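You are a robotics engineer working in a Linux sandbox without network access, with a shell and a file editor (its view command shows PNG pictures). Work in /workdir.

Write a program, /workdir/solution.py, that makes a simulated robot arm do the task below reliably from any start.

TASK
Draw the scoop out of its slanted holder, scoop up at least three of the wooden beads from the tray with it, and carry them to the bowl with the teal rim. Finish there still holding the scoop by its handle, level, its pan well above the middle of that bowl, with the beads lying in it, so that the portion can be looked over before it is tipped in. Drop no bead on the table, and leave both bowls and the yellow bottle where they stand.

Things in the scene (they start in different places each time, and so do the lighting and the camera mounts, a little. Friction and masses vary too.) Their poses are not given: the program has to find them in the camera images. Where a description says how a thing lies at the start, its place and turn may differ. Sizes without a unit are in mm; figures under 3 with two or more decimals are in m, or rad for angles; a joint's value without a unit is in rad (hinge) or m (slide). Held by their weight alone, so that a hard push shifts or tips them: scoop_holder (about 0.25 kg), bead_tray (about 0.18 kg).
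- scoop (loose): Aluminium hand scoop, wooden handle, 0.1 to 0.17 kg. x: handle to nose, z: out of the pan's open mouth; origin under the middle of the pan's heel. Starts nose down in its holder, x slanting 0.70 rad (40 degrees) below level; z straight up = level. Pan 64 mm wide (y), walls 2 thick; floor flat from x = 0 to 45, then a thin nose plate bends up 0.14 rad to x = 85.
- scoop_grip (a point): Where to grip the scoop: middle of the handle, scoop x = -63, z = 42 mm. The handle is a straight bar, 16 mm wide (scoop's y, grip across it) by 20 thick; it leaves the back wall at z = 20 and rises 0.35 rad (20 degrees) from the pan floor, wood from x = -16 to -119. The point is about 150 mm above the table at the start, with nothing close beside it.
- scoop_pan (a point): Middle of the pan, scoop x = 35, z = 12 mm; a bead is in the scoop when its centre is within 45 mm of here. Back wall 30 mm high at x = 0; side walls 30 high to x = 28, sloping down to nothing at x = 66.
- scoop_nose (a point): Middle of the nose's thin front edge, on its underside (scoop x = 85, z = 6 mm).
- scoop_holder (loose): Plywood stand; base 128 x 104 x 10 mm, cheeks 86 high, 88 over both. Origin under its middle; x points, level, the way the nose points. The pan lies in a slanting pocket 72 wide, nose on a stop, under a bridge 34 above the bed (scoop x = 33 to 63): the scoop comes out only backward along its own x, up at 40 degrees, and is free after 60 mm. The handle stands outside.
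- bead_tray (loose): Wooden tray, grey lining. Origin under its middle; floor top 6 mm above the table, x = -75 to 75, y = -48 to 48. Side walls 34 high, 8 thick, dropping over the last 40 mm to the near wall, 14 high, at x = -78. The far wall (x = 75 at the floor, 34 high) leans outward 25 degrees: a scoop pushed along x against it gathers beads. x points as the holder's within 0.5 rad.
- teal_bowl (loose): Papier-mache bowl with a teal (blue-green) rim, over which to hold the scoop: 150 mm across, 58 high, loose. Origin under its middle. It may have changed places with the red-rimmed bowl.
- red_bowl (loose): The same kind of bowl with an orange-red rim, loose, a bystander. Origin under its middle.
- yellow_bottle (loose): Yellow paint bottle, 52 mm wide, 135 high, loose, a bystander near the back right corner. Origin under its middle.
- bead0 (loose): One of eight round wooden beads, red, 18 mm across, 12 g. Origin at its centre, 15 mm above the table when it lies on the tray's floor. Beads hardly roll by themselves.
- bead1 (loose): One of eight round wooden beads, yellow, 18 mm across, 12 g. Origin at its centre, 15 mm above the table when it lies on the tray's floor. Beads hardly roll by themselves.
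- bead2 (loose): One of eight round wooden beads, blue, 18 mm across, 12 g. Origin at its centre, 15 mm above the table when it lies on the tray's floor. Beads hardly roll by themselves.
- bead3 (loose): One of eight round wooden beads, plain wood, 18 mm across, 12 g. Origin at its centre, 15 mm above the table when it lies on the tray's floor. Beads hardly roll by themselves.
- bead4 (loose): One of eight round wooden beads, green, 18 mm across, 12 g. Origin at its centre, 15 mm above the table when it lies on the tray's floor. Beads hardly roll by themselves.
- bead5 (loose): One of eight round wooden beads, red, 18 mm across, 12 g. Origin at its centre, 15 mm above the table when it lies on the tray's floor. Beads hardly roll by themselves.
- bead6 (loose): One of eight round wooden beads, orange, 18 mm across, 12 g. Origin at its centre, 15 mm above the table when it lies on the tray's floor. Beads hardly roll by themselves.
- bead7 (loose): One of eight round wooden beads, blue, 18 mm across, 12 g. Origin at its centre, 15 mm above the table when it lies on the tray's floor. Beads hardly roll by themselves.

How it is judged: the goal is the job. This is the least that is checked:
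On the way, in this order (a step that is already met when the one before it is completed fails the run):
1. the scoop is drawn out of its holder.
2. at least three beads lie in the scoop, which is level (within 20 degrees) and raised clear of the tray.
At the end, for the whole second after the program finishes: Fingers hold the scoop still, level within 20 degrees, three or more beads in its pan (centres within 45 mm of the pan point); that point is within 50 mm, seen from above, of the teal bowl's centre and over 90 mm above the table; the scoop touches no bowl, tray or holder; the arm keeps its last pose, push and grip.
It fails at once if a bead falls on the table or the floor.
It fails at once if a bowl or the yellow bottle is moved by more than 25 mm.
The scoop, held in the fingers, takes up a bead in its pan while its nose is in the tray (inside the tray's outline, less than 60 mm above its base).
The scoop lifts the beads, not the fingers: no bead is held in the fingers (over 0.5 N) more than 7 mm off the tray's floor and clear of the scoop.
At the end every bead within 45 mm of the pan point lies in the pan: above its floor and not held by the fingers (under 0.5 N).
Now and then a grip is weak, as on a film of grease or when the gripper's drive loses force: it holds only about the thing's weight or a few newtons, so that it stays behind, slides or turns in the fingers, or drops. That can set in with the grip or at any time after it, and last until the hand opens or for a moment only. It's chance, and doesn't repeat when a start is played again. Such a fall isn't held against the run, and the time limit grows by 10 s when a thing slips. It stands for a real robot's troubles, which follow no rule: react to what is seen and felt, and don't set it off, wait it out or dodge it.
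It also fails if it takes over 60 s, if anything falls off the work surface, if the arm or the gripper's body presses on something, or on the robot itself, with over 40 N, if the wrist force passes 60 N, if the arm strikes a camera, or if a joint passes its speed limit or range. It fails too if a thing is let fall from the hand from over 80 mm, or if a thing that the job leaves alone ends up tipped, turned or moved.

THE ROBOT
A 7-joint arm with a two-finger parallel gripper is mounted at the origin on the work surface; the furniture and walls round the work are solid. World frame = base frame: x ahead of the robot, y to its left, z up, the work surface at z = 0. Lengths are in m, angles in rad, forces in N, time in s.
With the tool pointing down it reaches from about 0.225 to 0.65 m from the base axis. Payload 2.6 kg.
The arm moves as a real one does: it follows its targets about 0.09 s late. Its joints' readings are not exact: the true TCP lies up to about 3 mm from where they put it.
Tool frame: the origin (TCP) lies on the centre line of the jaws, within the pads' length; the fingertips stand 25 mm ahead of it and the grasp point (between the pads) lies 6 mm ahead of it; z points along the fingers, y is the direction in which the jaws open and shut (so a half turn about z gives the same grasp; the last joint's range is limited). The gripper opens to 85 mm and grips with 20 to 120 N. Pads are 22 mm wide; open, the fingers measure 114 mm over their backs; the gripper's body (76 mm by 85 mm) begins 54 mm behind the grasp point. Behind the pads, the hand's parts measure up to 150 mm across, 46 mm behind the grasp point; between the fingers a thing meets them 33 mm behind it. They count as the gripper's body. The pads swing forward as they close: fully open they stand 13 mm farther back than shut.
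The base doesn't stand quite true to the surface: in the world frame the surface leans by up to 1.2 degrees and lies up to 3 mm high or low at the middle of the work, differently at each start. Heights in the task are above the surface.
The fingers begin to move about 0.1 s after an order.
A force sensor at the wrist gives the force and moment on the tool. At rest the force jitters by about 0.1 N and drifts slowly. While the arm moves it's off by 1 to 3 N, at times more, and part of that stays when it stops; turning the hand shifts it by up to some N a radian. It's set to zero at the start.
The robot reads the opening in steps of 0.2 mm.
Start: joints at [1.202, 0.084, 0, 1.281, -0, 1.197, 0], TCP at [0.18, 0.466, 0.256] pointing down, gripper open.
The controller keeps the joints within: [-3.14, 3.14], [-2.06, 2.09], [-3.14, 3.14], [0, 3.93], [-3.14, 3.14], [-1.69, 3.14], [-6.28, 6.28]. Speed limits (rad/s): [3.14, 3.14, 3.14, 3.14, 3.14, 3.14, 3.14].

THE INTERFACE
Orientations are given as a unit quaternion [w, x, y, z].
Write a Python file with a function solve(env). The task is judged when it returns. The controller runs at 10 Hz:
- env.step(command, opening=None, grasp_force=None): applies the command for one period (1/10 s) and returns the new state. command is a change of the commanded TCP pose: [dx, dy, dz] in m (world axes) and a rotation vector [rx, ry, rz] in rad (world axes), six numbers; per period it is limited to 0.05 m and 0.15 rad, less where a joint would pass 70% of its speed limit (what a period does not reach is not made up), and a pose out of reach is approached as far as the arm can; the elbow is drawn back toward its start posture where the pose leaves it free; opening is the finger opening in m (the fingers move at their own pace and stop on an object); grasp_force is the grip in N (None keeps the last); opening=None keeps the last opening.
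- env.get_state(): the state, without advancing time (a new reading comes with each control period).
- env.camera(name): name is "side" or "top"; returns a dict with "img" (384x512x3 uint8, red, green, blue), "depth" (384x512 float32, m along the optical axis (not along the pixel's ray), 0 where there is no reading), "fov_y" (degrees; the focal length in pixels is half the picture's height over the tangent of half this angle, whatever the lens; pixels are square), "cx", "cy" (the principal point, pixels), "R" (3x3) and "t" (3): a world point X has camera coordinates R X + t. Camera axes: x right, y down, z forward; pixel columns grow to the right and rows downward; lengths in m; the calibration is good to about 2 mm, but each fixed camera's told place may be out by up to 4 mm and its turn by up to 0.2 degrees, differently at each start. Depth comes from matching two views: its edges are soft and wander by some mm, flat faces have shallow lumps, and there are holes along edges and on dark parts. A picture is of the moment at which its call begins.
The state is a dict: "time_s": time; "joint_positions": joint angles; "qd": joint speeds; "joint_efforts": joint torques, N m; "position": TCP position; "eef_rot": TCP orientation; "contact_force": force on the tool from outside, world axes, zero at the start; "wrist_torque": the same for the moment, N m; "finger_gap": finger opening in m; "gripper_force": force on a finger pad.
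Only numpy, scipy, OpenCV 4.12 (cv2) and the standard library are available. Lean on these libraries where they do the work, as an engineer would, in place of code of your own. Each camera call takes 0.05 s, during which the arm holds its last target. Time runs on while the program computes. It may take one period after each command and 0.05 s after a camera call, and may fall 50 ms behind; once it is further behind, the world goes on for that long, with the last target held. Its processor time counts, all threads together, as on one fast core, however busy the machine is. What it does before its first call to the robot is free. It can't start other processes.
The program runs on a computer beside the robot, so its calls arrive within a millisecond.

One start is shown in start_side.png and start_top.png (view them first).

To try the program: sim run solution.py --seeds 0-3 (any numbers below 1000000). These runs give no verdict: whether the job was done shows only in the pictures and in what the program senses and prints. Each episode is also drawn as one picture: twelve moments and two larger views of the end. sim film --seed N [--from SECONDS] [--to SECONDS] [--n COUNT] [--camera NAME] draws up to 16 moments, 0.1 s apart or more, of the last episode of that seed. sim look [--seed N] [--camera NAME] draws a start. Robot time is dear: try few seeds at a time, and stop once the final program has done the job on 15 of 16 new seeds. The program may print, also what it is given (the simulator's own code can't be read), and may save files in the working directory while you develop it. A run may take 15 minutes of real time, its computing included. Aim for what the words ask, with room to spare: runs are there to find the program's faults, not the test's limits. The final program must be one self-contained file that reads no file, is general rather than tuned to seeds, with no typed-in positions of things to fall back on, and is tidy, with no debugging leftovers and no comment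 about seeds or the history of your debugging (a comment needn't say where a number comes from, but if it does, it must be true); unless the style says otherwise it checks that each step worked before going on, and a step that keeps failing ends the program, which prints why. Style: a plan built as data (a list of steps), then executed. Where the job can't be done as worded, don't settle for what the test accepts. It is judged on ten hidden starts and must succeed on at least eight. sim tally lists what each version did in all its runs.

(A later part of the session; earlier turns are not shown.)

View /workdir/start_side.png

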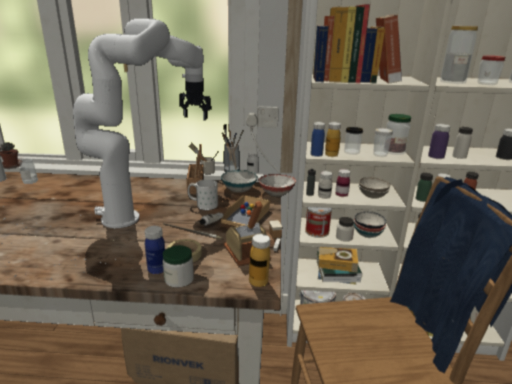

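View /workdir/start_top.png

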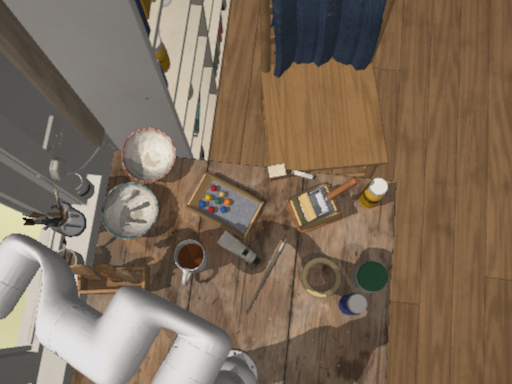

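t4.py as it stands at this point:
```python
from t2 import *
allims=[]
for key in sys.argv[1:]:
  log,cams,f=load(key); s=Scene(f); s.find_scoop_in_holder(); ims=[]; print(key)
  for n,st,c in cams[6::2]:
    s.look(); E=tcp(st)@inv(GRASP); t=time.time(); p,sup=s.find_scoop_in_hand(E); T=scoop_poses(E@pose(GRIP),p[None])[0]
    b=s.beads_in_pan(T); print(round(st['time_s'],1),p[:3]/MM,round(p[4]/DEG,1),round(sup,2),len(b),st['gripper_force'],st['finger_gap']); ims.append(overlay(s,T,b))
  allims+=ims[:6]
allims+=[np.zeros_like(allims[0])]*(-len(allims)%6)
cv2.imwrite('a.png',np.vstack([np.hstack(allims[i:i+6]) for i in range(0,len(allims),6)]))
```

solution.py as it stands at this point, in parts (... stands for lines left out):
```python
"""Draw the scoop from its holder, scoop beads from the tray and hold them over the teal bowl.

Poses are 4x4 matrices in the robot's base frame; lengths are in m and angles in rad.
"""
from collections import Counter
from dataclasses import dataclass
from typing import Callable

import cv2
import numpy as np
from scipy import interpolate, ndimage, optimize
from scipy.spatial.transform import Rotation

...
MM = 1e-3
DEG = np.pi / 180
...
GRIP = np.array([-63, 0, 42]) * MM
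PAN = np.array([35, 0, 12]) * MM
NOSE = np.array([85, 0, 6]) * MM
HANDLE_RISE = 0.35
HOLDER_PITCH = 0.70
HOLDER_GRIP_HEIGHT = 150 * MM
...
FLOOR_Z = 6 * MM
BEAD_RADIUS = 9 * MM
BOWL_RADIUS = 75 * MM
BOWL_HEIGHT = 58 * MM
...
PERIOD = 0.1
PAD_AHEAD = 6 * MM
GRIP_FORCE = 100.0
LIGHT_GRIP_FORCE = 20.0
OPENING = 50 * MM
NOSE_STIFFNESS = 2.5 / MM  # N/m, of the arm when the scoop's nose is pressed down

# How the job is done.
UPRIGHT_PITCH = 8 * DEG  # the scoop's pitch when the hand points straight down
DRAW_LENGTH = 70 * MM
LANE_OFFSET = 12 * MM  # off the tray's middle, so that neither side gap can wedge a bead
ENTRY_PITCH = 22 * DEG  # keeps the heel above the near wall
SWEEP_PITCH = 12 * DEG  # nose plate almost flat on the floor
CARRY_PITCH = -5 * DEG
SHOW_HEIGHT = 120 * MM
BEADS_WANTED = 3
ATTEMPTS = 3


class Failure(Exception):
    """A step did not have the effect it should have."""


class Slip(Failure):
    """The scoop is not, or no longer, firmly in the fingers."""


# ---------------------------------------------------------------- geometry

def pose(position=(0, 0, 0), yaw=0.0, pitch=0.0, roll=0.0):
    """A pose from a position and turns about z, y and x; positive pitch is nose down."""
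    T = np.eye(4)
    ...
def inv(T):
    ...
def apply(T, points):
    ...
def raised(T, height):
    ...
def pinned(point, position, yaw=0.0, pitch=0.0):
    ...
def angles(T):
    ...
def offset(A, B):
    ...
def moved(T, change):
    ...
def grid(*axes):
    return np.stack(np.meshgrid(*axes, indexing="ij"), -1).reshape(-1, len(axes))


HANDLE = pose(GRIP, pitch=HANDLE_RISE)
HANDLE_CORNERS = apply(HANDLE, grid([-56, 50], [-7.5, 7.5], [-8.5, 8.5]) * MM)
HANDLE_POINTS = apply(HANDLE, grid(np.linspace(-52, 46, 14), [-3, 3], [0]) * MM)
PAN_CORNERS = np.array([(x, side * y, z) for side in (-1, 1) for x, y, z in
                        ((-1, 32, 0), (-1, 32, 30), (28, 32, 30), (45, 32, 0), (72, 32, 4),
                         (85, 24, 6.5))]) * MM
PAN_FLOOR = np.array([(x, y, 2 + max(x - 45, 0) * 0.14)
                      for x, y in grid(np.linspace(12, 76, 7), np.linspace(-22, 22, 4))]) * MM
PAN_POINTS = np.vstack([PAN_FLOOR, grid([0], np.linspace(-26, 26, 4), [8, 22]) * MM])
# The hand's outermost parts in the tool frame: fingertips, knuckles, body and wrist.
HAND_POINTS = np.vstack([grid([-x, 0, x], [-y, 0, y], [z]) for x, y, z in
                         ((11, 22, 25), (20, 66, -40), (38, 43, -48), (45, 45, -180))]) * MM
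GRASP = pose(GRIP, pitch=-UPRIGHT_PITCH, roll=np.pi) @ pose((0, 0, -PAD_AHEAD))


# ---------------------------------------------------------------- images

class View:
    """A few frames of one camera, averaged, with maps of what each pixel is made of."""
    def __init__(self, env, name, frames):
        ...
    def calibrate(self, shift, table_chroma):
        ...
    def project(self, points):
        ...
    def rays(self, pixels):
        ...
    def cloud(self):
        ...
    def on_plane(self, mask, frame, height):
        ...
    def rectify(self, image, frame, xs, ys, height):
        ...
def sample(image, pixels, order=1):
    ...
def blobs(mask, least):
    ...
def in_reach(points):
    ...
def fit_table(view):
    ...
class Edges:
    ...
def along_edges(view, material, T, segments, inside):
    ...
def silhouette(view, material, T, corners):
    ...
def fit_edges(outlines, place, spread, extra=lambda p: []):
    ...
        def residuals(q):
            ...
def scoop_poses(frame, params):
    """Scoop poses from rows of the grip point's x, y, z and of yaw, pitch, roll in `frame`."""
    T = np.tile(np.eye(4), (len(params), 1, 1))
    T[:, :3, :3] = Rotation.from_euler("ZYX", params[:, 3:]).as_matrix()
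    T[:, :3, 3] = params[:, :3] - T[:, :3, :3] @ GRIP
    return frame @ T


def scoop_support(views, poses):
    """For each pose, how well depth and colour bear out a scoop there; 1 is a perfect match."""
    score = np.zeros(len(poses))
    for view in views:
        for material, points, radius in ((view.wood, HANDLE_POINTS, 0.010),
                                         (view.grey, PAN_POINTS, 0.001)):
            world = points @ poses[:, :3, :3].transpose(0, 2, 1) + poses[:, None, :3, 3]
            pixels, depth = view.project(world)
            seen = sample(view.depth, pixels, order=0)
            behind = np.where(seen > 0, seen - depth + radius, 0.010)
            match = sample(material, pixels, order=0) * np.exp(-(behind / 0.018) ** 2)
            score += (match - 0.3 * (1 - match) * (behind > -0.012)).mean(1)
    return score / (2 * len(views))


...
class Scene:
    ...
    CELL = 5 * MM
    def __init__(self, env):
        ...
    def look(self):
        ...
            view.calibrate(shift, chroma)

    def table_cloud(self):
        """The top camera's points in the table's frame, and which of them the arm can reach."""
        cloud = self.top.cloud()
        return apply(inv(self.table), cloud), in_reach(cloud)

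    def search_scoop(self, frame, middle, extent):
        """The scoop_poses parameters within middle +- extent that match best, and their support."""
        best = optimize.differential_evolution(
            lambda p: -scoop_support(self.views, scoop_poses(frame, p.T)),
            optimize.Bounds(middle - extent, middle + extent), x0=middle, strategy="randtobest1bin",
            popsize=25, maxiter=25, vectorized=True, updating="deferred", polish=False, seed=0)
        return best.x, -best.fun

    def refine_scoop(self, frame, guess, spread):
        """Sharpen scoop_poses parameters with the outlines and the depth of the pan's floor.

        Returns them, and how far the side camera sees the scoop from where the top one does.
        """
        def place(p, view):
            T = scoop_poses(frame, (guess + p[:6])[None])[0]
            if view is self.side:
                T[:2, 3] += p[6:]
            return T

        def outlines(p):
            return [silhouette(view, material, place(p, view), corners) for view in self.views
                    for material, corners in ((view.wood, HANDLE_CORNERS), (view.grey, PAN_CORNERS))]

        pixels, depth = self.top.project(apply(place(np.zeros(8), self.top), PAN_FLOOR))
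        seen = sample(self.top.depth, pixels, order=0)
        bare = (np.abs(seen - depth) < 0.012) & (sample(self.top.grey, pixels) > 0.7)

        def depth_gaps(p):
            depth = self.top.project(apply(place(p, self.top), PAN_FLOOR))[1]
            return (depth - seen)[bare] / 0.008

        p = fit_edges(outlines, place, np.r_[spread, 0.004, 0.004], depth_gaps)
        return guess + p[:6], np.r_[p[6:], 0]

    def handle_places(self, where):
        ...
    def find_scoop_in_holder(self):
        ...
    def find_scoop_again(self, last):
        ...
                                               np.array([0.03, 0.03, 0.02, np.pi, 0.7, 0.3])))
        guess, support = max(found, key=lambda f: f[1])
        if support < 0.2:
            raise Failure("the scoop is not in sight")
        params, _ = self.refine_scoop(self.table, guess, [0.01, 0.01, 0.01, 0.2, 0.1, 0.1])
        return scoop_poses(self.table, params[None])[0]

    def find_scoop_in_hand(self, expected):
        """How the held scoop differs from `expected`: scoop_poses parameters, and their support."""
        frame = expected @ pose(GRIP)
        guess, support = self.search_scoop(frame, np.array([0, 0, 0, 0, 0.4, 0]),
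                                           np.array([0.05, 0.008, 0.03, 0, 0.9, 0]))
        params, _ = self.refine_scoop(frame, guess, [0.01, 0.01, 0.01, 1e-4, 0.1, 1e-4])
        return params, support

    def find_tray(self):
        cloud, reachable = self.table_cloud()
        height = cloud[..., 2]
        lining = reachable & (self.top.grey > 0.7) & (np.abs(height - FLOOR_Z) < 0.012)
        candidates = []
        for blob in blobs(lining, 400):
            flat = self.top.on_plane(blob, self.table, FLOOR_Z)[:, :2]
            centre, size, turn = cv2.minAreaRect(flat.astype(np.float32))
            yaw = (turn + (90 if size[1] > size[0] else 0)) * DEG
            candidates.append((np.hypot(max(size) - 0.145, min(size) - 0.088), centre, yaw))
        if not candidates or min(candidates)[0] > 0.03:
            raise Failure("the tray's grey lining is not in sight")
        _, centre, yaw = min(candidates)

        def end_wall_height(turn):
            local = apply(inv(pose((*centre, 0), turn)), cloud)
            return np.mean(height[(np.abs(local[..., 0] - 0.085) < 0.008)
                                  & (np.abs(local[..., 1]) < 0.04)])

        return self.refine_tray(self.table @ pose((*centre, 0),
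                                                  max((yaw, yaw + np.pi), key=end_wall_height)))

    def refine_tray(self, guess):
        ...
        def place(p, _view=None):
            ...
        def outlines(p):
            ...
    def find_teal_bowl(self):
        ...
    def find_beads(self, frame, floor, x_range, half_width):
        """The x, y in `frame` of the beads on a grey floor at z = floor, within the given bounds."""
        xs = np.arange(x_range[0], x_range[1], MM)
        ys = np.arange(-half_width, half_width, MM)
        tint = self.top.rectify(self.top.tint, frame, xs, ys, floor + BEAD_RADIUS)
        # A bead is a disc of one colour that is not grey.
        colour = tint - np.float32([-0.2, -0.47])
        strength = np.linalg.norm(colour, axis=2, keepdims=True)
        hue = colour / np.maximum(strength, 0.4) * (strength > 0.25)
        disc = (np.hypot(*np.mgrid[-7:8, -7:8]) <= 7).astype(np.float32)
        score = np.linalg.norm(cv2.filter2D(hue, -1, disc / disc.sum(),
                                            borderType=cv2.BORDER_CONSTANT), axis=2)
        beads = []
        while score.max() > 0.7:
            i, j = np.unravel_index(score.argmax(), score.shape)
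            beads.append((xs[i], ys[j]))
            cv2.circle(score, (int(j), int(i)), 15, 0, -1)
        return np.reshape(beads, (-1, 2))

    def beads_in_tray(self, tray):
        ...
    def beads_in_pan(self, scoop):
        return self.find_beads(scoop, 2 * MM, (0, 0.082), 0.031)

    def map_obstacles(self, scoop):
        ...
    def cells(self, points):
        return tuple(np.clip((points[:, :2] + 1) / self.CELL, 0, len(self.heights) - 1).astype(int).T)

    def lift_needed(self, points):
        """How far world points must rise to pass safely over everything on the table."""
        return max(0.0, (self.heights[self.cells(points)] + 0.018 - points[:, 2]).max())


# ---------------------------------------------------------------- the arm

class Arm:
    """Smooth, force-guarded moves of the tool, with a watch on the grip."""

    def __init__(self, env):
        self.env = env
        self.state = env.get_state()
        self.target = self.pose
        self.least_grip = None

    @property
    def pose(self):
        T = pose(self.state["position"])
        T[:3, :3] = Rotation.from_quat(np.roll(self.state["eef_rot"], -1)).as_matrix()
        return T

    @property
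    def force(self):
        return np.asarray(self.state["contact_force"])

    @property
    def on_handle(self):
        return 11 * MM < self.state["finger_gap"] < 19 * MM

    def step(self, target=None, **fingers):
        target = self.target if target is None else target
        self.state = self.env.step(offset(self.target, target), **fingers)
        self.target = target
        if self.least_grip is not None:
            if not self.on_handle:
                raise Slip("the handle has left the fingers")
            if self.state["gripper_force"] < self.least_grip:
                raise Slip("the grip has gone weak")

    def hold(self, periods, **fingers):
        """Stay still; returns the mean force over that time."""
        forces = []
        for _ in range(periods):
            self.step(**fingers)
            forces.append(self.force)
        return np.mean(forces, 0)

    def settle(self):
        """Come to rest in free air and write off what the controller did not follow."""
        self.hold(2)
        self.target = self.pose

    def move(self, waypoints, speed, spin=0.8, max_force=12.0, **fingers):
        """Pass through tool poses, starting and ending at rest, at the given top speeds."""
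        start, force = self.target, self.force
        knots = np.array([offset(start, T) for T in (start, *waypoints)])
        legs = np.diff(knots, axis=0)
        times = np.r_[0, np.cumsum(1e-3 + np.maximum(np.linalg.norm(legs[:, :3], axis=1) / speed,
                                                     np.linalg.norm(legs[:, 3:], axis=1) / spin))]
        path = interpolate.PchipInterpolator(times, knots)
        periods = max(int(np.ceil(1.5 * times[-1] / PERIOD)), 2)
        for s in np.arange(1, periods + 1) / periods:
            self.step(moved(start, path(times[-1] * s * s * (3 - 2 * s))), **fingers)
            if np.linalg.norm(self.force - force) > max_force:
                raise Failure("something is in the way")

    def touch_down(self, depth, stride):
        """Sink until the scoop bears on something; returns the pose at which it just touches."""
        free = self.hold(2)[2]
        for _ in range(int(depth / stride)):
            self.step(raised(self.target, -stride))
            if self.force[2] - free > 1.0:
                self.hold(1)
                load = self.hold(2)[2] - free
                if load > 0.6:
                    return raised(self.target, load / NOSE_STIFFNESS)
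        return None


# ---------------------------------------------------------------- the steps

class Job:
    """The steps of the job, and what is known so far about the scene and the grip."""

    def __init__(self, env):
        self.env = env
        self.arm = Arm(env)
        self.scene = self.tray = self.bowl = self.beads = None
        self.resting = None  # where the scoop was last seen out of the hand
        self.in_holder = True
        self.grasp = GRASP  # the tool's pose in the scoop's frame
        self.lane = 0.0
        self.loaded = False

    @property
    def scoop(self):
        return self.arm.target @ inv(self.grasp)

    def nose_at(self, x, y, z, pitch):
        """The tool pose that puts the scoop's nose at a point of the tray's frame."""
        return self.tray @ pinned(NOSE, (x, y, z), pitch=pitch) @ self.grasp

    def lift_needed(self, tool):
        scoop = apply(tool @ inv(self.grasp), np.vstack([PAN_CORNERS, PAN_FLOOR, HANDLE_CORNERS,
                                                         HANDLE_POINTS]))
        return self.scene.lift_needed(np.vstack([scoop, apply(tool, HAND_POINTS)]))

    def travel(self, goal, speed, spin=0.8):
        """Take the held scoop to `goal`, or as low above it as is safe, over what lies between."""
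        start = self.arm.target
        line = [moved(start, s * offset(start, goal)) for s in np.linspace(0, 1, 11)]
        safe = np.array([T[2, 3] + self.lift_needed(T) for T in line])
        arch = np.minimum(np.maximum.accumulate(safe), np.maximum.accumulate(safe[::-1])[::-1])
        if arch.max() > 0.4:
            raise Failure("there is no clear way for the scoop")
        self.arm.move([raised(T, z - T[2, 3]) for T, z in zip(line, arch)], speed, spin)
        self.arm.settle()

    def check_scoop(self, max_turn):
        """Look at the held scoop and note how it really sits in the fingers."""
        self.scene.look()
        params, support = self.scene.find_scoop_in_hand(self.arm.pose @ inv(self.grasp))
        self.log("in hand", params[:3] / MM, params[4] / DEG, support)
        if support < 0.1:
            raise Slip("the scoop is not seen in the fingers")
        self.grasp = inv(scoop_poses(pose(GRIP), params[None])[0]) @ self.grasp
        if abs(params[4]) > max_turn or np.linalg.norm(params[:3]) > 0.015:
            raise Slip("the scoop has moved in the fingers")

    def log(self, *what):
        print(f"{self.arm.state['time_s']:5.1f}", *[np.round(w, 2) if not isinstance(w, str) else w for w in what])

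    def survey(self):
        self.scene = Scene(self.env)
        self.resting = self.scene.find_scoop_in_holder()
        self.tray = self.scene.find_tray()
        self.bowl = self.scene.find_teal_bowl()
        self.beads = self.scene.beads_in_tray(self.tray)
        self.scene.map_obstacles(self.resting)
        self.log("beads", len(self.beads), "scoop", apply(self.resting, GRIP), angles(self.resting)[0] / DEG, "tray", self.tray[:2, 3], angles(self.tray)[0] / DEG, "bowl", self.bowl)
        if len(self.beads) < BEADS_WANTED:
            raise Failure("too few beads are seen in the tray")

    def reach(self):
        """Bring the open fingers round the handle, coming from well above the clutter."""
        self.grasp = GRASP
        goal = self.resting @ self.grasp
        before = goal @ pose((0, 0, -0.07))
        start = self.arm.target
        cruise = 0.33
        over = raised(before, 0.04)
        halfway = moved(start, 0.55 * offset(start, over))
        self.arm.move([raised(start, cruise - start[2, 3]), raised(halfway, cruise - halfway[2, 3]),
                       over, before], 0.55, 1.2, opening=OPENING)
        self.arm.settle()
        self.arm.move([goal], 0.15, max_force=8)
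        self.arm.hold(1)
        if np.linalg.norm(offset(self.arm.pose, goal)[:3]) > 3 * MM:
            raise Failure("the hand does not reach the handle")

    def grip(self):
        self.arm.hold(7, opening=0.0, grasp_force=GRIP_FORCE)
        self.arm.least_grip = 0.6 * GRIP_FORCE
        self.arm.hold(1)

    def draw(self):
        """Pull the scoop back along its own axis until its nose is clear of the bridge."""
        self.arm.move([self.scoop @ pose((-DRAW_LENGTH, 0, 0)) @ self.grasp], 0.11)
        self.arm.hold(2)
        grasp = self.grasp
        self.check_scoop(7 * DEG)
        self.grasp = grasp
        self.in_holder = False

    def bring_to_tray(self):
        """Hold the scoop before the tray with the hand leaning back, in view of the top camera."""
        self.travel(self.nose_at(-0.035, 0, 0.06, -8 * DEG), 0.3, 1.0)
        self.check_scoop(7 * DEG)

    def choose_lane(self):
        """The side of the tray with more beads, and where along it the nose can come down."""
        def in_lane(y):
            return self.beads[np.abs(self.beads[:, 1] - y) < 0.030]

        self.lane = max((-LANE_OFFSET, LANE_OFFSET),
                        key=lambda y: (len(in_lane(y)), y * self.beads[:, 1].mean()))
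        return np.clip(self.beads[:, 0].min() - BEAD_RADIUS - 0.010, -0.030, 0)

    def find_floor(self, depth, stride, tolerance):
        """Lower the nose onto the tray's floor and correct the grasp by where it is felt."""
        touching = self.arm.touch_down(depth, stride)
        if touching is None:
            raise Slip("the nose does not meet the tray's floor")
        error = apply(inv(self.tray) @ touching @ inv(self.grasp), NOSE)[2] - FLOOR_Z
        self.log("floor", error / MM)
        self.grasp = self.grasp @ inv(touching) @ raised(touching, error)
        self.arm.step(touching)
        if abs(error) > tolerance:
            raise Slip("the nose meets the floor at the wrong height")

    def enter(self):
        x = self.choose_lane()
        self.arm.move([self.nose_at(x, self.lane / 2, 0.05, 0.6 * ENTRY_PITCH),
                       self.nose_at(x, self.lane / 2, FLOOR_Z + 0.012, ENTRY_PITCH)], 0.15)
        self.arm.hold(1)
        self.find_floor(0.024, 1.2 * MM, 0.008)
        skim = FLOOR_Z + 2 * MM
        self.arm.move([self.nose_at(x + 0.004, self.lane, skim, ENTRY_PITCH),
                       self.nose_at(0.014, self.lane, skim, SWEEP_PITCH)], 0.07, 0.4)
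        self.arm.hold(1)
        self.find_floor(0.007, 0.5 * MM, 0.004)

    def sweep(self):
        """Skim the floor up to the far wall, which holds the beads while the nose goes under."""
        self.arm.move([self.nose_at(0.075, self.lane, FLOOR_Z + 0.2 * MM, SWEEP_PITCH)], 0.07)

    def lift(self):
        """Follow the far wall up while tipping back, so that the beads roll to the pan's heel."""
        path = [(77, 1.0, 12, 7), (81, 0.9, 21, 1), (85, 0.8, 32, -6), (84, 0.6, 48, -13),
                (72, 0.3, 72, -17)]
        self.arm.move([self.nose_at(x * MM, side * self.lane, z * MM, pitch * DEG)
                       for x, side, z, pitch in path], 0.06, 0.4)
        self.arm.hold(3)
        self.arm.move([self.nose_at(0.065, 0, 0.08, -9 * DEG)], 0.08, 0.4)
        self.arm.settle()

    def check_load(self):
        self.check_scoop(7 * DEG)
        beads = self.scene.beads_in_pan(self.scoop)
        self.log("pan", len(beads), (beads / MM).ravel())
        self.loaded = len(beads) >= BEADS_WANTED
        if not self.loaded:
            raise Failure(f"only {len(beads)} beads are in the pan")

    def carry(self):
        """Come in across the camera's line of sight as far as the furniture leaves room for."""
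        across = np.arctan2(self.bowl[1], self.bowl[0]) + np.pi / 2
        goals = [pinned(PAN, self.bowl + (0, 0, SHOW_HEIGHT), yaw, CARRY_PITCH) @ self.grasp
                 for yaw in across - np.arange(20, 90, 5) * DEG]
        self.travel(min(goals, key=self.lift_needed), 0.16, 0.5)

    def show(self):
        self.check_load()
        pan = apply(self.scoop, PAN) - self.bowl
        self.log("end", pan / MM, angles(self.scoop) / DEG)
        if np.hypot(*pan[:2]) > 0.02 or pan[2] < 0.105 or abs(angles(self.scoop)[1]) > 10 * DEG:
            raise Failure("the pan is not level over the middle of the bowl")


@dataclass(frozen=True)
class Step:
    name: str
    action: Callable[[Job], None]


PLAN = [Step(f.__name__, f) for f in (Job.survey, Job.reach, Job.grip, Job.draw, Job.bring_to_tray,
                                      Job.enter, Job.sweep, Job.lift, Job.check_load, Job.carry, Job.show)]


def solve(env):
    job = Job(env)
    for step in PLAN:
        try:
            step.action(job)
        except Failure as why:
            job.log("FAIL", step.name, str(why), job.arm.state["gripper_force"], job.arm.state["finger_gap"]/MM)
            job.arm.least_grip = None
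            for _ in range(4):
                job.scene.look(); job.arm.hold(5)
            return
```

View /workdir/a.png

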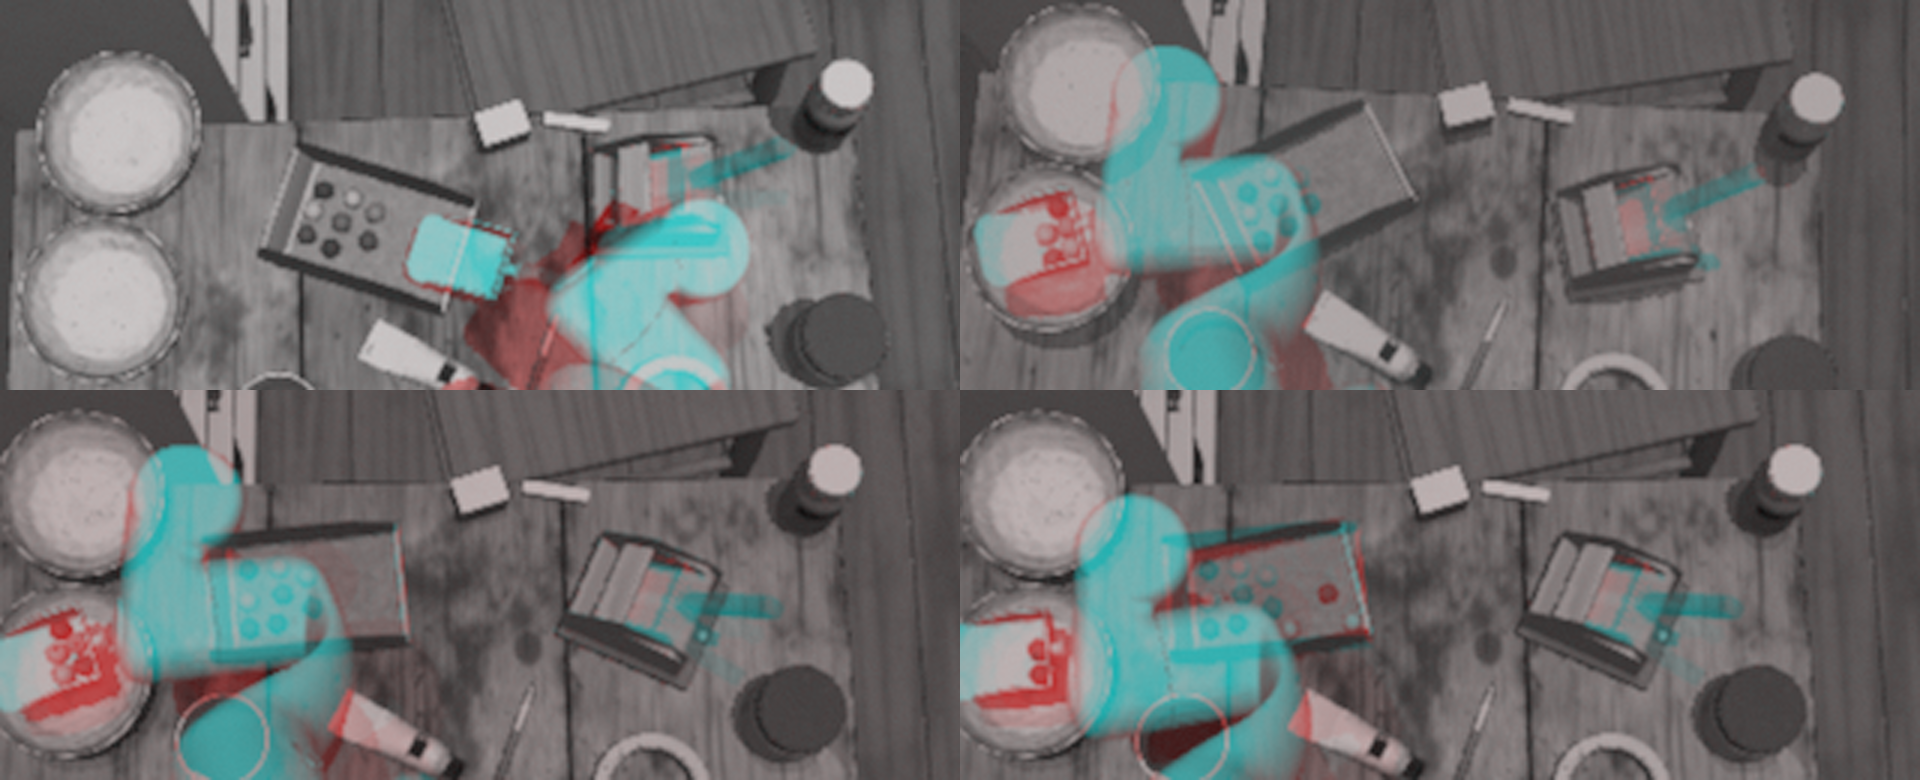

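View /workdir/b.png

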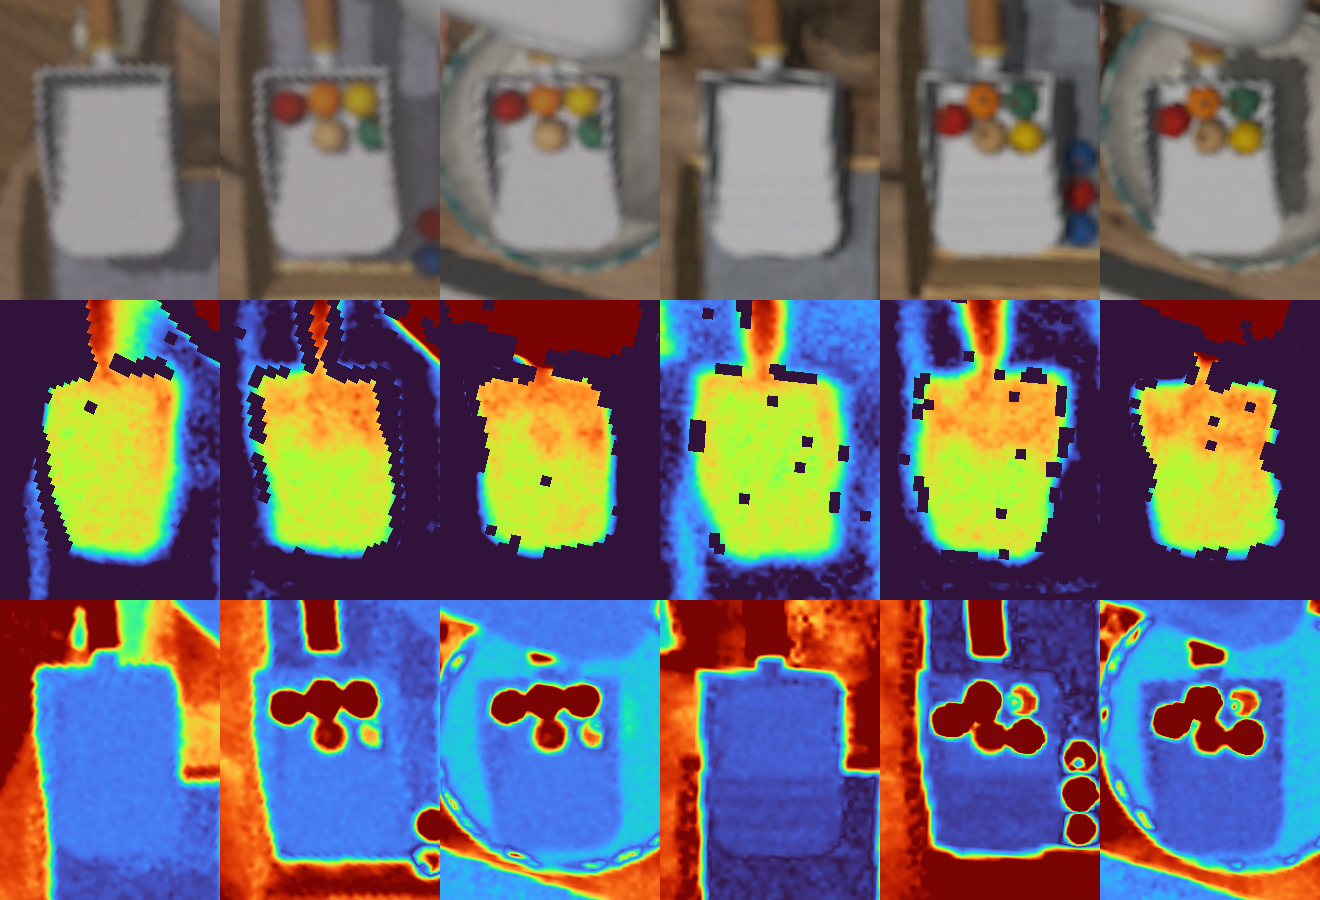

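```bash
cd /workdir; python3 - <<'E'
s=open('solution.py').read()
def rep(a,b):
    global s
    assert s.count(a)==1,(s.count(a),a); s=s.replace(a,b)
rep("from collections import Counter\n","from collections import Counter\nfrom contextlib import suppress\n")
rep('''CARRY_PITCH = -5 * DEG
''','''CARRY_PITCH = -13 * DEG  # nose up, so that the beads stay at the heel
SHOW_PITCH = -4 * DEG
''')
rep("ATTEMPTS = 3\n","CLEARANCE = 25 * MM\nCRUISE_HEIGHT = 0.33\nATTEMPTS = 3\n")
rep('''    """The scoop is not, or no longer, firmly in the fingers."""
''','''    """The grip was felt to give way, so the scoop may have moved in the fingers."""


class BadGrip(Failure):
    """The scoop is gone from the fingers, or is held too badly to go on."""
''')
rep('''PAN_POINTS = np.vstack([PAN_FLOOR, grid([0], np.linspace(-26, 26, 4), [8, 22]) * MM])
''','''PAN_POINTS = np.vstack([PAN_FLOOR, grid([0], np.linspace(-26, 26, 4), [8, 22]) * MM])
# What shows of the pan when beads lie at its heel: the nose plate and the back wall.
LOADED_PAN_POINTS = np.vstack([grid([x], np.linspace(-26, 26, 5), [z]) for x, z in
                               ((-1, 20), (1, 20), (54, 3), (64, 5), (74, 6), (80, 7), (83, 7))]) * MM
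''')
rep("def scoop_support(views, poses):","def scoop_support(views, poses, pan_points):")
rep("(view.grey, PAN_POINTS, 0.001)","(view.grey, pan_points, 0.001)")
a=s.index("    def search_scoop"); b=s.index("    def refine_scoop")
s=s[:a]+'''    def search_scoop(self, frame, middle, extent, pan_points=PAN_POINTS, stiffness=0.0):
        """The scoop_poses parameters within middle +- extent that match best, and their support.

        `stiffness` is the cost of the squared distance of the grip point from the middle.
        """
        def cost(p):
            support = scoop_support(self.views, scoop_poses(frame, p.T), pan_points)
            return stiffness * ((p.T - middle)[:, :3] ** 2).sum(1) - support

        best = optimize.differential_evolution(
            cost, optimize.Bounds(middle - extent, middle + extent), x0=middle, popsize=25,
            maxiter=25, strategy="randtobest1bin", vectorized=True, updating="deferred",
            polish=False, rng=0)
        return best.x, -best.fun

'''+s[b:]
a=s.index("    def find_scoop_in_hand"); b=s.index("    def find_tray")
s=s[:a]+'''    def find_scoop_in_hand(self, expected, loaded):
        """How the held scoop differs from `expected`: scoop_poses parameters, and their support."""
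        frame = expected @ pose(GRIP)
        params, support = self.search_scoop(
            frame, np.zeros(6), np.array([0.06, 0 if loaded else 0.008, 0.03, 0, 1.3, 0]),
            LOADED_PAN_POINTS if loaded else PAN_POINTS, stiffness=40.0)
        if not loaded:  # the borders of beads would be taken for the scoop's
            params, _ = self.refine_scoop(frame, params, [0.01, 0.01, 0.01, 1e-4, 0.1, 1e-4])
        return params, support

'''+s[b:]
a=s.index("        # A bead is a disc"); b=s.index("        disc = ")
s=s[:a]+'''        # A bead is a disc of one colour that is not the floor's.
        colour = tint - np.median(tint, axis=(0, 1))
        strength = np.linalg.norm(colour, axis=2, keepdims=True)
        hue = colour / np.maximum(strength, 0.35) * (strength > 0.2)
'''+s[b:]
rep("(0, 0.082), 0.031)","(-0.003, 0.078), 0.033)")
rep("+ 0.018 - points","+ CLEARANCE - points")
s=s[:s.index("# ---------------------------------------------------------------- the arm")]
s+='''# ---------------------------------------------------------------- the arm

class Arm:
    """Smooth, force-guarded moves of the tool, with a watch on the grip."""

    def __init__(self, env):
        self.env = env
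        self.state = env.get_state()
        self.target = self.pose
        self.holding = False  # stop if the handle leaves the fingers
        self.wary = False  # stop too if the grip weakens

    @property
    def pose(self):
        T = pose(self.state["position"])
        T[:3, :3] = Rotation.from_quat(np.roll(self.state["eef_rot"], -1)).as_matrix()
        return T

    @property
    def force(self):
        return np.asarray(self.state["contact_force"])

    @property
    def on_handle(self):
        return 11 * MM < self.state["finger_gap"] < 19 * MM

    @property
    def firm(self):
        return self.state["gripper_force"] > 0.85 * GRIP_FORCE

    def step(self, target=None, **fingers):
        target = self.target if target is None else target
        self.state = self.env.step(offset(self.target, target), **fingers)
        self.target = target
        if self.holding and not self.on_handle:
            raise BadGrip("the handle has left the fingers")
        if self.holding and self.wary and not self.firm:
            raise Slip("the grip has weakened")

    def hold(self, periods, **fingers):
        """Stay still; returns the mean force over that time."""
        forces = []
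        for _ in range(periods):
            self.step(**fingers)
            forces.append(self.force)
        return np.mean(forces, 0)

    def settle(self):
        """Come to rest in free air and write off what the controller did not follow."""
        self.hold(2)
        self.target = self.pose

    def move(self, waypoints, speed, spin=0.8, max_force=12.0, **fingers):
        """Pass through tool poses, starting and ending at rest, at the given top speeds."""
        start, force = self.target, self.force
        knots = np.array([offset(start, T) for T in (start, *waypoints)])
        legs = np.diff(knots, axis=0)
        times = np.r_[0, np.cumsum(1e-3 + np.maximum(np.linalg.norm(legs[:, :3], axis=1) / speed,
                                                     np.linalg.norm(legs[:, 3:], axis=1) / spin))]
        path = interpolate.PchipInterpolator(times, knots)
        periods = max(int(np.ceil(1.5 * times[-1] / PERIOD)), 2)
        for s in np.arange(1, periods + 1) / periods:
            self.step(moved(start, path(times[-1] * s * s * (3 - 2 * s))), **fingers)
            if np.linalg.norm(self.force - force) > max_force:
                self.step(self.pose)
                raise Failure("something is in the way")

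    def touch_down(self, depth, stride):
        """Sink until the scoop bears on something, then ease off until it only just touches."""
        free = self.hold(2)[2]
        for _ in range(int(depth / stride)):
            self.step(raised(self.target, -stride))
            if self.force[2] - free > 1.0:
                self.hold(1)
                load = self.hold(2)[2] - free
                if load > 0.6:
                    self.step(raised(self.target, load / NOSE_STIFFNESS))
                    return
        raise Failure("the nose meets nothing")


# ---------------------------------------------------------------- the steps

class Job:
    """The steps of the job, and what is known so far about the scene and the grip."""

    def __init__(self, env):
        self.env = env
        self.arm = Arm(env)
        self.scene = self.tray = self.bowl = self.beads = None
        self.seat = None  # the scoop's pose in its holder
        self.resting = None  # its pose when it was last out of the hand
        self.in_holder = True
        self.loaded = False
        self.grasp = GRASP  # the tool's pose in the scoop's frame
        self.lane = 0.0

    @property
    def scoop(self):
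        return self.arm.target @ inv(self.grasp)

    def nose_at(self, x, y, z, pitch):
        """The tool pose that puts the scoop's nose at a point of the tray's frame."""
        return self.tray @ pinned(NOSE, (x, y, z), pitch=pitch) @ self.grasp

    def over_bowl(self, yaw, pitch):
        return pinned(PAN, self.bowl + (0, 0, SHOW_HEIGHT), yaw, pitch) @ self.grasp

    def lift_needed(self, tool):
        scoop = apply(tool @ inv(self.grasp), np.vstack([PAN_CORNERS, PAN_FLOOR, HANDLE_CORNERS,
                                                         HANDLE_POINTS]))
        return self.scene.lift_needed(np.vstack([scoop, apply(tool, HAND_POINTS)]))

    def travel(self, goal, speed, spin):
        """Take the held scoop to `goal`, or as low above it as is safe, over what lies between."""
        start = self.arm.target
        line = [moved(start, s * offset(start, goal)) for s in np.linspace(0, 1, 11)]
        arch = np.array([T[2, 3] + self.lift_needed(T) for T in line])
        for _ in range(100):  # like a string pulled taut over the obstacles
            arch[1:-1] = np.maximum(arch[1:-1], (arch[:-2] + arch[2:]) / 2)
        if arch.max() > 0.4:
            raise Failure("there is no clear way for the scoop")
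        self.arm.move([raised(T, z - T[2, 3]) for T, z in zip(line, arch)], speed, spin)
        self.arm.settle()

    def check_scoop(self, clear_view=False):
        """Look at the held scoop; returns whether it has moved in the fingers.

        Small differences correct the grasp only when the top camera has a clear view of the pan.
        """
        self.scene.look()
        params, support = self.scene.find_scoop_in_hand(self.arm.pose @ inv(self.grasp), self.loaded)
        log(self, "in hand", params[:3] / MM, params[4] / DEG, support)
        if support < 0.08:
            raise Failure("the scoop is not seen in the fingers")
        slipped = abs(params[4]) > 4 * DEG or np.linalg.norm(params[:3]) > 0.010
        if slipped or clear_view:
            self.grasp = inv(scoop_poses(pose(GRIP), params[None])[0]) @ self.grasp
        along, _, across = apply(inv(HANDLE) @ self.grasp, (0, 0, PAD_AHEAD))
        turn = np.linalg.norm(offset(GRASP, self.grasp)[3:])
        if turn > (28 if self.loaded else 16) * DEG or abs(along) > 0.035 or abs(across) > 0.022:
            raise BadGrip("the scoop has slipped too far in the fingers")
        if not (self.arm.firm or self.loaded):
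            raise BadGrip("the grip is weak")
        return slipped

    def count_beads(self):
        count = len(self.scene.beads_in_pan(self.scoop))
        log(self, "pan", count, (self.scene.beads_in_pan(self.scoop) / MM).round().ravel())
        if count < BEADS_WANTED:
            self.loaded = False
            raise Failure(f"only {count} beads are in the pan")

    def choose_lane(self):
        """Pick the side of the tray to sweep; returns the x at which the nose can come down."""
        x, y = self.beads.T
        ahead = x > -0.018

        def worth(lane):
            return np.sum(ahead & (np.abs(y - lane) < 0.030)) - 9 * np.sum(
                ~ahead & (np.abs(y - lane) < 0.041)), lane * y.sum()

        self.lane = max((-LANE_OFFSET, LANE_OFFSET), key=worth)
        return max(x[ahead].min(initial=0.02) - BEAD_RADIUS - 0.010, -0.032)

    def find_floor(self, depth, stride, tolerance):
        """Lower the nose onto the tray's floor and correct the grasp by where it is felt."""
        self.arm.hold(1)
        self.arm.touch_down(depth, stride)
        error = apply(inv(self.tray) @ self.scoop, NOSE)[2] - FLOOR_Z
        log(self, "floor", error / MM)
        if abs(error) > tolerance:
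            raise Failure("the nose meets the floor at the wrong height")
        self.grasp = inv(raised(self.scoop, -error)) @ self.arm.target

    # The job itself.

    def survey(self):
        self.scene = Scene(self.env)
        self.seat = self.resting = self.scene.find_scoop_in_holder()
        self.tray = self.scene.find_tray()
        self.bowl = self.scene.find_teal_bowl()
        self.beads = self.scene.beads_in_tray(self.tray)
        self.scene.map_obstacles(self.seat)
        log(self, "beads", len(self.beads), "scoop", apply(self.resting, GRIP), angles(self.resting)[0] / DEG, "tray", self.tray[:2, 3], angles(self.tray)[0] / DEG, "bowl", self.bowl)
        if len(self.beads) < BEADS_WANTED:
            raise Failure("too few beads are seen in the tray")

    def reach(self):
        """Bring the open fingers round the handle, coming from well above the clutter."""
        tips = apply(inv(self.scene.table) @ self.resting @ GRASP, FINGERTIPS)
        self.grasp = GRASP @ pose((0, 0, min(tips[:, 2].min() - 0.004, 0)))
        goal = self.resting @ self.grasp
        before = goal @ pose((0, 0, -0.07))
        over = raised(before, 0.04)
        start = self.arm.target
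        halfway = moved(start, 0.55 * offset(start, over))
        self.arm.move([raised(T, CRUISE_HEIGHT - T[2, 3]) for T in (start, halfway)] + [over, before],
                      0.55, 1.2, opening=OPENING)
        self.arm.settle()
        self.arm.move([goal], 0.15, max_force=8)
        self.arm.hold(1)
        if np.linalg.norm(offset(self.arm.pose, goal)[:3]) > 3 * MM:
            raise Failure("the hand does not reach the handle")

    def grip(self):
        self.arm.hold(6, opening=0.0, grasp_force=GRIP_FORCE)
        if not self.arm.on_handle:
            raise BadGrip("the fingers have not closed on the handle")
        if not self.arm.firm:
            self.arm.hold(4, opening=OPENING)
            raise Failure("the grip is weak")
        self.arm.holding = True

    def draw(self):
        """Pull the scoop back along its own axis, out of the holder; or lift it where it lies."""
        self.arm.wary = True
        drawn = (self.resting @ pose((-DRAW_LENGTH, 0, 0)) if self.in_holder
                 else raised(self.resting, 0.04))
        self.arm.move([drawn @ self.grasp], 0.11)
        self.arm.hold(2)
        if self.check_scoop():
            raise Failure("the scoop has not followed the hand")
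        self.in_holder = False

    def bring_to_tray(self):
        """Hold the scoop at the tray's near end, the hand leaning out of the top camera's way."""
        self.arm.wary = True
        self.travel(self.nose_at(-0.040, 0, 0.06, -8 * DEG), 0.25, 0.9)
        self.check_scoop(clear_view=True)
        old = self.tray
        self.tray = self.scene.refine_tray(self.tray)
        self.beads = self.scene.beads_in_tray(self.tray)
        log(self, "tray", offset(old, self.tray)[[0, 1, 5]] / (MM, MM, DEG), len(self.beads))
        if not len(self.beads):
            raise Failure("no beads are seen in the tray")

    def enter(self):
        """Come down steeply behind the beads, then flatten out beside one of the side walls."""
        x = self.choose_lane()
        self.arm.move([self.nose_at(x, self.lane / 2, 0.05, 0.6 * ENTRY_PITCH),
                       self.nose_at(x, self.lane / 2, FLOOR_Z + 0.012, ENTRY_PITCH)], 0.15)
        self.find_floor(0.024, 1.2 * MM, 0.008)
        skim = FLOOR_Z + 2 * MM
        self.arm.move([self.nose_at(x + 0.004, self.lane, skim, ENTRY_PITCH),
                       self.nose_at(0.014, self.lane, skim, SWEEP_PITCH)], 0.07, 0.4)
        self.find_floor(0.007, 0.5 * MM, 0.004)

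    def sweep(self):
        """Skim the floor up to the far wall, which holds the beads while the nose goes under."""
        self.arm.wary = False
        self.arm.move([self.nose_at(0.075, self.lane, FLOOR_Z + 0.2 * MM, SWEEP_PITCH)], 0.07)

    def lift(self):
        """Follow the far wall up while levelling out, so that the beads stay on the nose."""
        path = [(77, 1.0, 12, 7), (81, 0.9, 21, 1), (85, 0.8, 32, -6), (84, 0.6, 48, -13)]
        self.arm.move([self.nose_at(x * MM, side * self.lane, z * MM, pitch * DEG)
                       for x, side, z, pitch in path], 0.06, 0.4)
        self.loaded = True

    def tip_back(self):
        """Over the tray, roll the beads to the pan's heel and count them."""
        self.arm.move([self.nose_at(0.070, 0, 0.075, -17 * DEG)], 0.08, 0.4)
        self.arm.settle()
        if self.check_scoop():
            raise Slip("the scoop has moved in the fingers")
        self.count_beads()

    def carry(self):
        """Come in across the camera's line of sight, as far as the furniture leaves room for."""
        across = np.arctan2(self.bowl[1], self.bowl[0]) + np.pi / 2
        goals = [self.over_bowl(yaw, CARRY_PITCH) for yaw in across - np.arange(20, 90, 5) * DEG]
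        self.travel(min(goals, key=self.lift_needed), 0.16, 0.5)
        self.check_scoop()

    def show(self):
        """Level the scoop over the bowl and make sure of its pose and its load."""
        goal = self.over_bowl(angles(self.scoop)[0], SHOW_PITCH)
        self.arm.move([goal], 0.08, 0.3)
        self.arm.hold(3)
        if self.check_scoop():
            raise Slip("the scoop has moved in the fingers")
        self.count_beads()
        self.arm.hold(1)
        log(self, "end", (apply(self.scoop, PAN) - self.bowl) / MM, angles(self.scoop) / DEG)
        if np.linalg.norm(offset(self.arm.pose, goal)[:3]) > 5 * MM:
            raise Failure("the pan is not over the middle of the bowl")

    # Recovery.

    def inspect_grip(self):
        self.arm.wary = False
        self.arm.hold(2)
        self.check_scoop()

    def lay_in_tray(self):
        """Stand the nose on the tray's floor and, gripping lightly, let the scoop pivot down flat."""
        x = self.choose_lane()
        hang = max(angles(self.scoop)[1], ENTRY_PITCH)
        self.travel(self.nose_at(x, self.lane, 0.04, hang), 0.25, 0.9)
        with suppress(Failure):
            self.check_scoop()
        hang = max(angles(self.scoop)[1], ENTRY_PITCH)
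        hanging = self.grasp
        pads = apply(hanging, (0, 0, PAD_AHEAD))
        upright = pose(pads - GRIP) @ GRASP
        with suppress(Failure):
            self.arm.move([self.nose_at(x, self.lane, FLOOR_Z, hang)], 0.08,
                          grasp_force=LIGHT_GRIP_FORCE)
            path = []
            for s in np.linspace(0.25, 1, 4):
                self.grasp = moved(hanging, s * offset(hanging, upright))
                path.append(self.nose_at(x, self.lane, FLOOR_Z, hang + s * (ENTRY_PITCH - hang)))
            path += [self.nose_at(0.018, self.lane, FLOOR_Z + 0.001, 10 * DEG),
                     self.nose_at(0.022, self.lane, FLOOR_Z + 0.005, 2 * DEG)]
            self.arm.move(path, 0.12, 0.8)

    def put_down(self):
        """Let go of the scoop where it is supported: in the holder if it has not left it yet."""
        self.arm.wary = False
        if self.arm.holding and self.arm.on_handle:
            if self.in_holder:
                with suppress(Failure):
                    self.arm.move([self.resting @ self.grasp], 0.11, max_force=8)
            else:
                with suppress(BadGrip):
                    self.lay_in_tray()
            self.resting = self.scoop
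        self.arm.holding = self.loaded = False
        self.arm.hold(4, opening=OPENING)

    def back_off(self):
        """Take the hand up and aside, where it hides nothing from the cameras."""
        here = self.arm.target
        bearing = np.arctan2(here[1, 3], here[0, 3])
        bearing += 0.75 if bearing < 0 else -0.85
        aside = pose((0.3 * np.cos(bearing), 0.3 * np.sin(bearing), CRUISE_HEIGHT),
                     angles(here)[0], roll=np.pi)
        clear = here @ pose((0, 0, -0.06))
        self.arm.move([clear, raised(clear, max(0.24 - clear[2, 3], 0)), aside], 0.4, 1.2)
        self.arm.settle()

    def find_again(self):
        self.scene.look()
        self.resting = self.scene.find_scoop_again(self.resting)
        change = offset(self.seat, self.resting)
        self.in_holder = (np.linalg.norm(change[:3]) < 0.05 and np.linalg.norm(change[3:]) < 0.25)
        log(self, "found", apply(self.resting, GRIP) / MM, angles(self.resting) / DEG, self.in_holder)
        if abs(angles(self.resting)[2]) > 35 * DEG:
            raise Failure("the scoop has come to rest on its side or upside down")
        self.tray = self.scene.refine_tray(self.tray)


# ---------------------------------------------------------------- the plan

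@dataclass(frozen=True)
class Step:
    """An action, which raises Failure if it has not worked, and the step to go back to then."""
    action: Callable[[Job], None]
    retry_from: Callable[[Job], None]


PLAN = [
    Step(Job.survey, retry_from=Job.survey),
    Step(Job.reach, retry_from=Job.back_off),
    Step(Job.grip, retry_from=Job.grip),
    Step(Job.draw, retry_from=Job.draw),
    Step(Job.bring_to_tray, retry_from=Job.bring_to_tray),
    Step(Job.enter, retry_from=Job.bring_to_tray),
    Step(Job.sweep, retry_from=Job.bring_to_tray),
    Step(Job.lift, retry_from=Job.bring_to_tray),
    Step(Job.tip_back, retry_from=Job.bring_to_tray),
    Step(Job.carry, retry_from=Job.carry),
    Step(Job.show, retry_from=Job.bring_to_tray),
]
REGRIP = [
    Step(Job.put_down, retry_from=Job.put_down),
    Step(Job.back_off, retry_from=Job.back_off),
    Step(Job.find_again, retry_from=Job.find_again),
] + PLAN[1:]


def steps_from(action):
    steps = PLAN if action is Job.survey else REGRIP
    return steps[[step.action for step in steps].index(action):]


def replan(step, why, remaining):
    """The steps that are left to do after `step` has failed."""
    if isinstance(why, BadGrip):
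        return list(REGRIP)
    if isinstance(why, Slip):
        return [Step(Job.inspect_grip, retry_from=Job.put_down), step] + remaining
    return steps_from(step.retry_from)


def solve(env):
    job, todo, failures = Job(env), list(PLAN), Counter()
    while todo:
        step = todo.pop(0)
        name = step.action.__name__
        try:
            step.action(job)
        except Failure as why:
            failures[name] += 1
            print(f"{job.arm.state['time_s']:.1f} s, {name}: {why}")
            if failures[name] > ATTEMPTS:
                print(f"Giving up: {name} keeps failing.")
                return
            todo = replan(step, why, todo)
    print("The scoop holds the beads level over the teal bowl.")


def log(job, *what):
    print(f"{job.arm.state['time_s']:5.1f}", *[w if isinstance(w, (str, bool, np.bool_)) else np.round(w, 2) for w in what])
'''
rep("GRASP = pose(GRIP, pitch","FINGERTIPS = HAND_POINTS[:9]\nGRASP = pose(GRIP, pitch")
open('solution.py','w').write(s)
E
sed -i 's/p,sup=s.find_scoop_in_hand(E)/p,sup=s.find_scoop_in_hand(E,st["time_s"]>float(__import__("os").environ.get("TL",16)))/' t4.py
OMP_NUM_THREADS=1 python3 t4.py 65356 12133 70369 53789 988509
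```

```text
65356
7.5 [ 2.102  0.061 -6.61 ] 1.0 0.35 0 97.62137174606323 0.014454000000000002
8.2 [ 0.486  0.464 -8.642] 3.0 0.37 0 14.846424758434296 0.015768
8.8 [ 4.407  0.447 -9.435] 7.1 0.39 0 98.17018747329712 0.014454000000000002
9.4 [ 4.409  0.227 -9.214] 7.2 0.39 0 98.17065954208374 0.014454000000000002
10.0 [ 4.386  0.146 -8.817] 6.9 0.42 0 98.1703770160675 0.014454000000000002
12133
7.4 [ 1.241  5.521 -1.849] 0.6 0.35 0 96.7287540435791 0.014454000000000002
9.7 [-2.176  3.659 -5.022] 7.3 0.41 0 98.38143110275269 0.014454000000000002
9.9 [-2.229  3.706 -3.892] 7.5 0.41 0 98.3813738822937 0.014454000000000002
10.5 [-1.967  3.488 -4.842] 7.6 0.41 0 98.38138818740845 0.014454000000000002
11.1 [-2.371  3.047 -6.999] 7.5 0.36 0 98.3815598487854 0.014454000000000002
11.7 [-2.135  3.349 -5.554] 7.5 0.39 0 98.38124513626099 0.014454000000000002
70369
7.4 [ 0.095 -1.359 -1.832] 0.7 0.31 0 97.48794436454773 0.014673
9.7 [-1.225 -0.293 -0.893] -0.4 0.4 0 97.3745048046112 0.014673
19.6 [-2.68   0.     1.079] 2.0 0.35 5 103.29752683639526 0.014673
22.2 [ 0.777  0.    -0.672] 3.2 0.32 5 103.33670496940613 0.014673
22.4 [ 0.903  0.    -1.404] 3.9 0.29 5 103.33767414093018 0.014673
23.1 [ 0.139  0.    -2.792] 2.3 0.32 5 103.33698749542236 0.014673
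23.6 [0.377 0.    1.406] 2.9 0.32 5 103.33657264709473 0.014673
24.2 [-3.596  0.    -0.378] 3.0 0.28 5 103.33711981773376 0.014673
53789
7.2 [ 1.898  1.532 -5.249] 1.4 0.26 0 97.5032365322113 0.014673
9.5 [-0.512  1.017  0.147] 1.4 0.39 0 97.55947351455688 0.014673
19.6 [-1.983  0.     1.78 ] 1.6 0.33 5 97.523592710495 0.014673
22.0 [ 4.026  0.    -1.255] 2.5 0.22 5 97.56230235099792 0.014673
988509
8.4 [-1.774  2.742 -1.052] 0.8 0.31 0 97.57686138153076 0.014673
11.0 [-1.28  0.86 -1.36] 0.5 0.37 0 97.55838990211487 0.014673
17.2 [-16.329   0.     -3.242] 3.2 0.23 0 97.61702299118042 0.014673
20.0 [0.831 0.    0.793] 2.5 0.43 2 97.48802661895752 0.014673
21.3 [ 1.477  0.    -2.359] 4.6 0.33 2 110.4450273513794 0.014454000000000002
23.9 [-5.532  0.    -0.878] 1.9 0.22 2 110.4279613494873 0.014454000000000002
```

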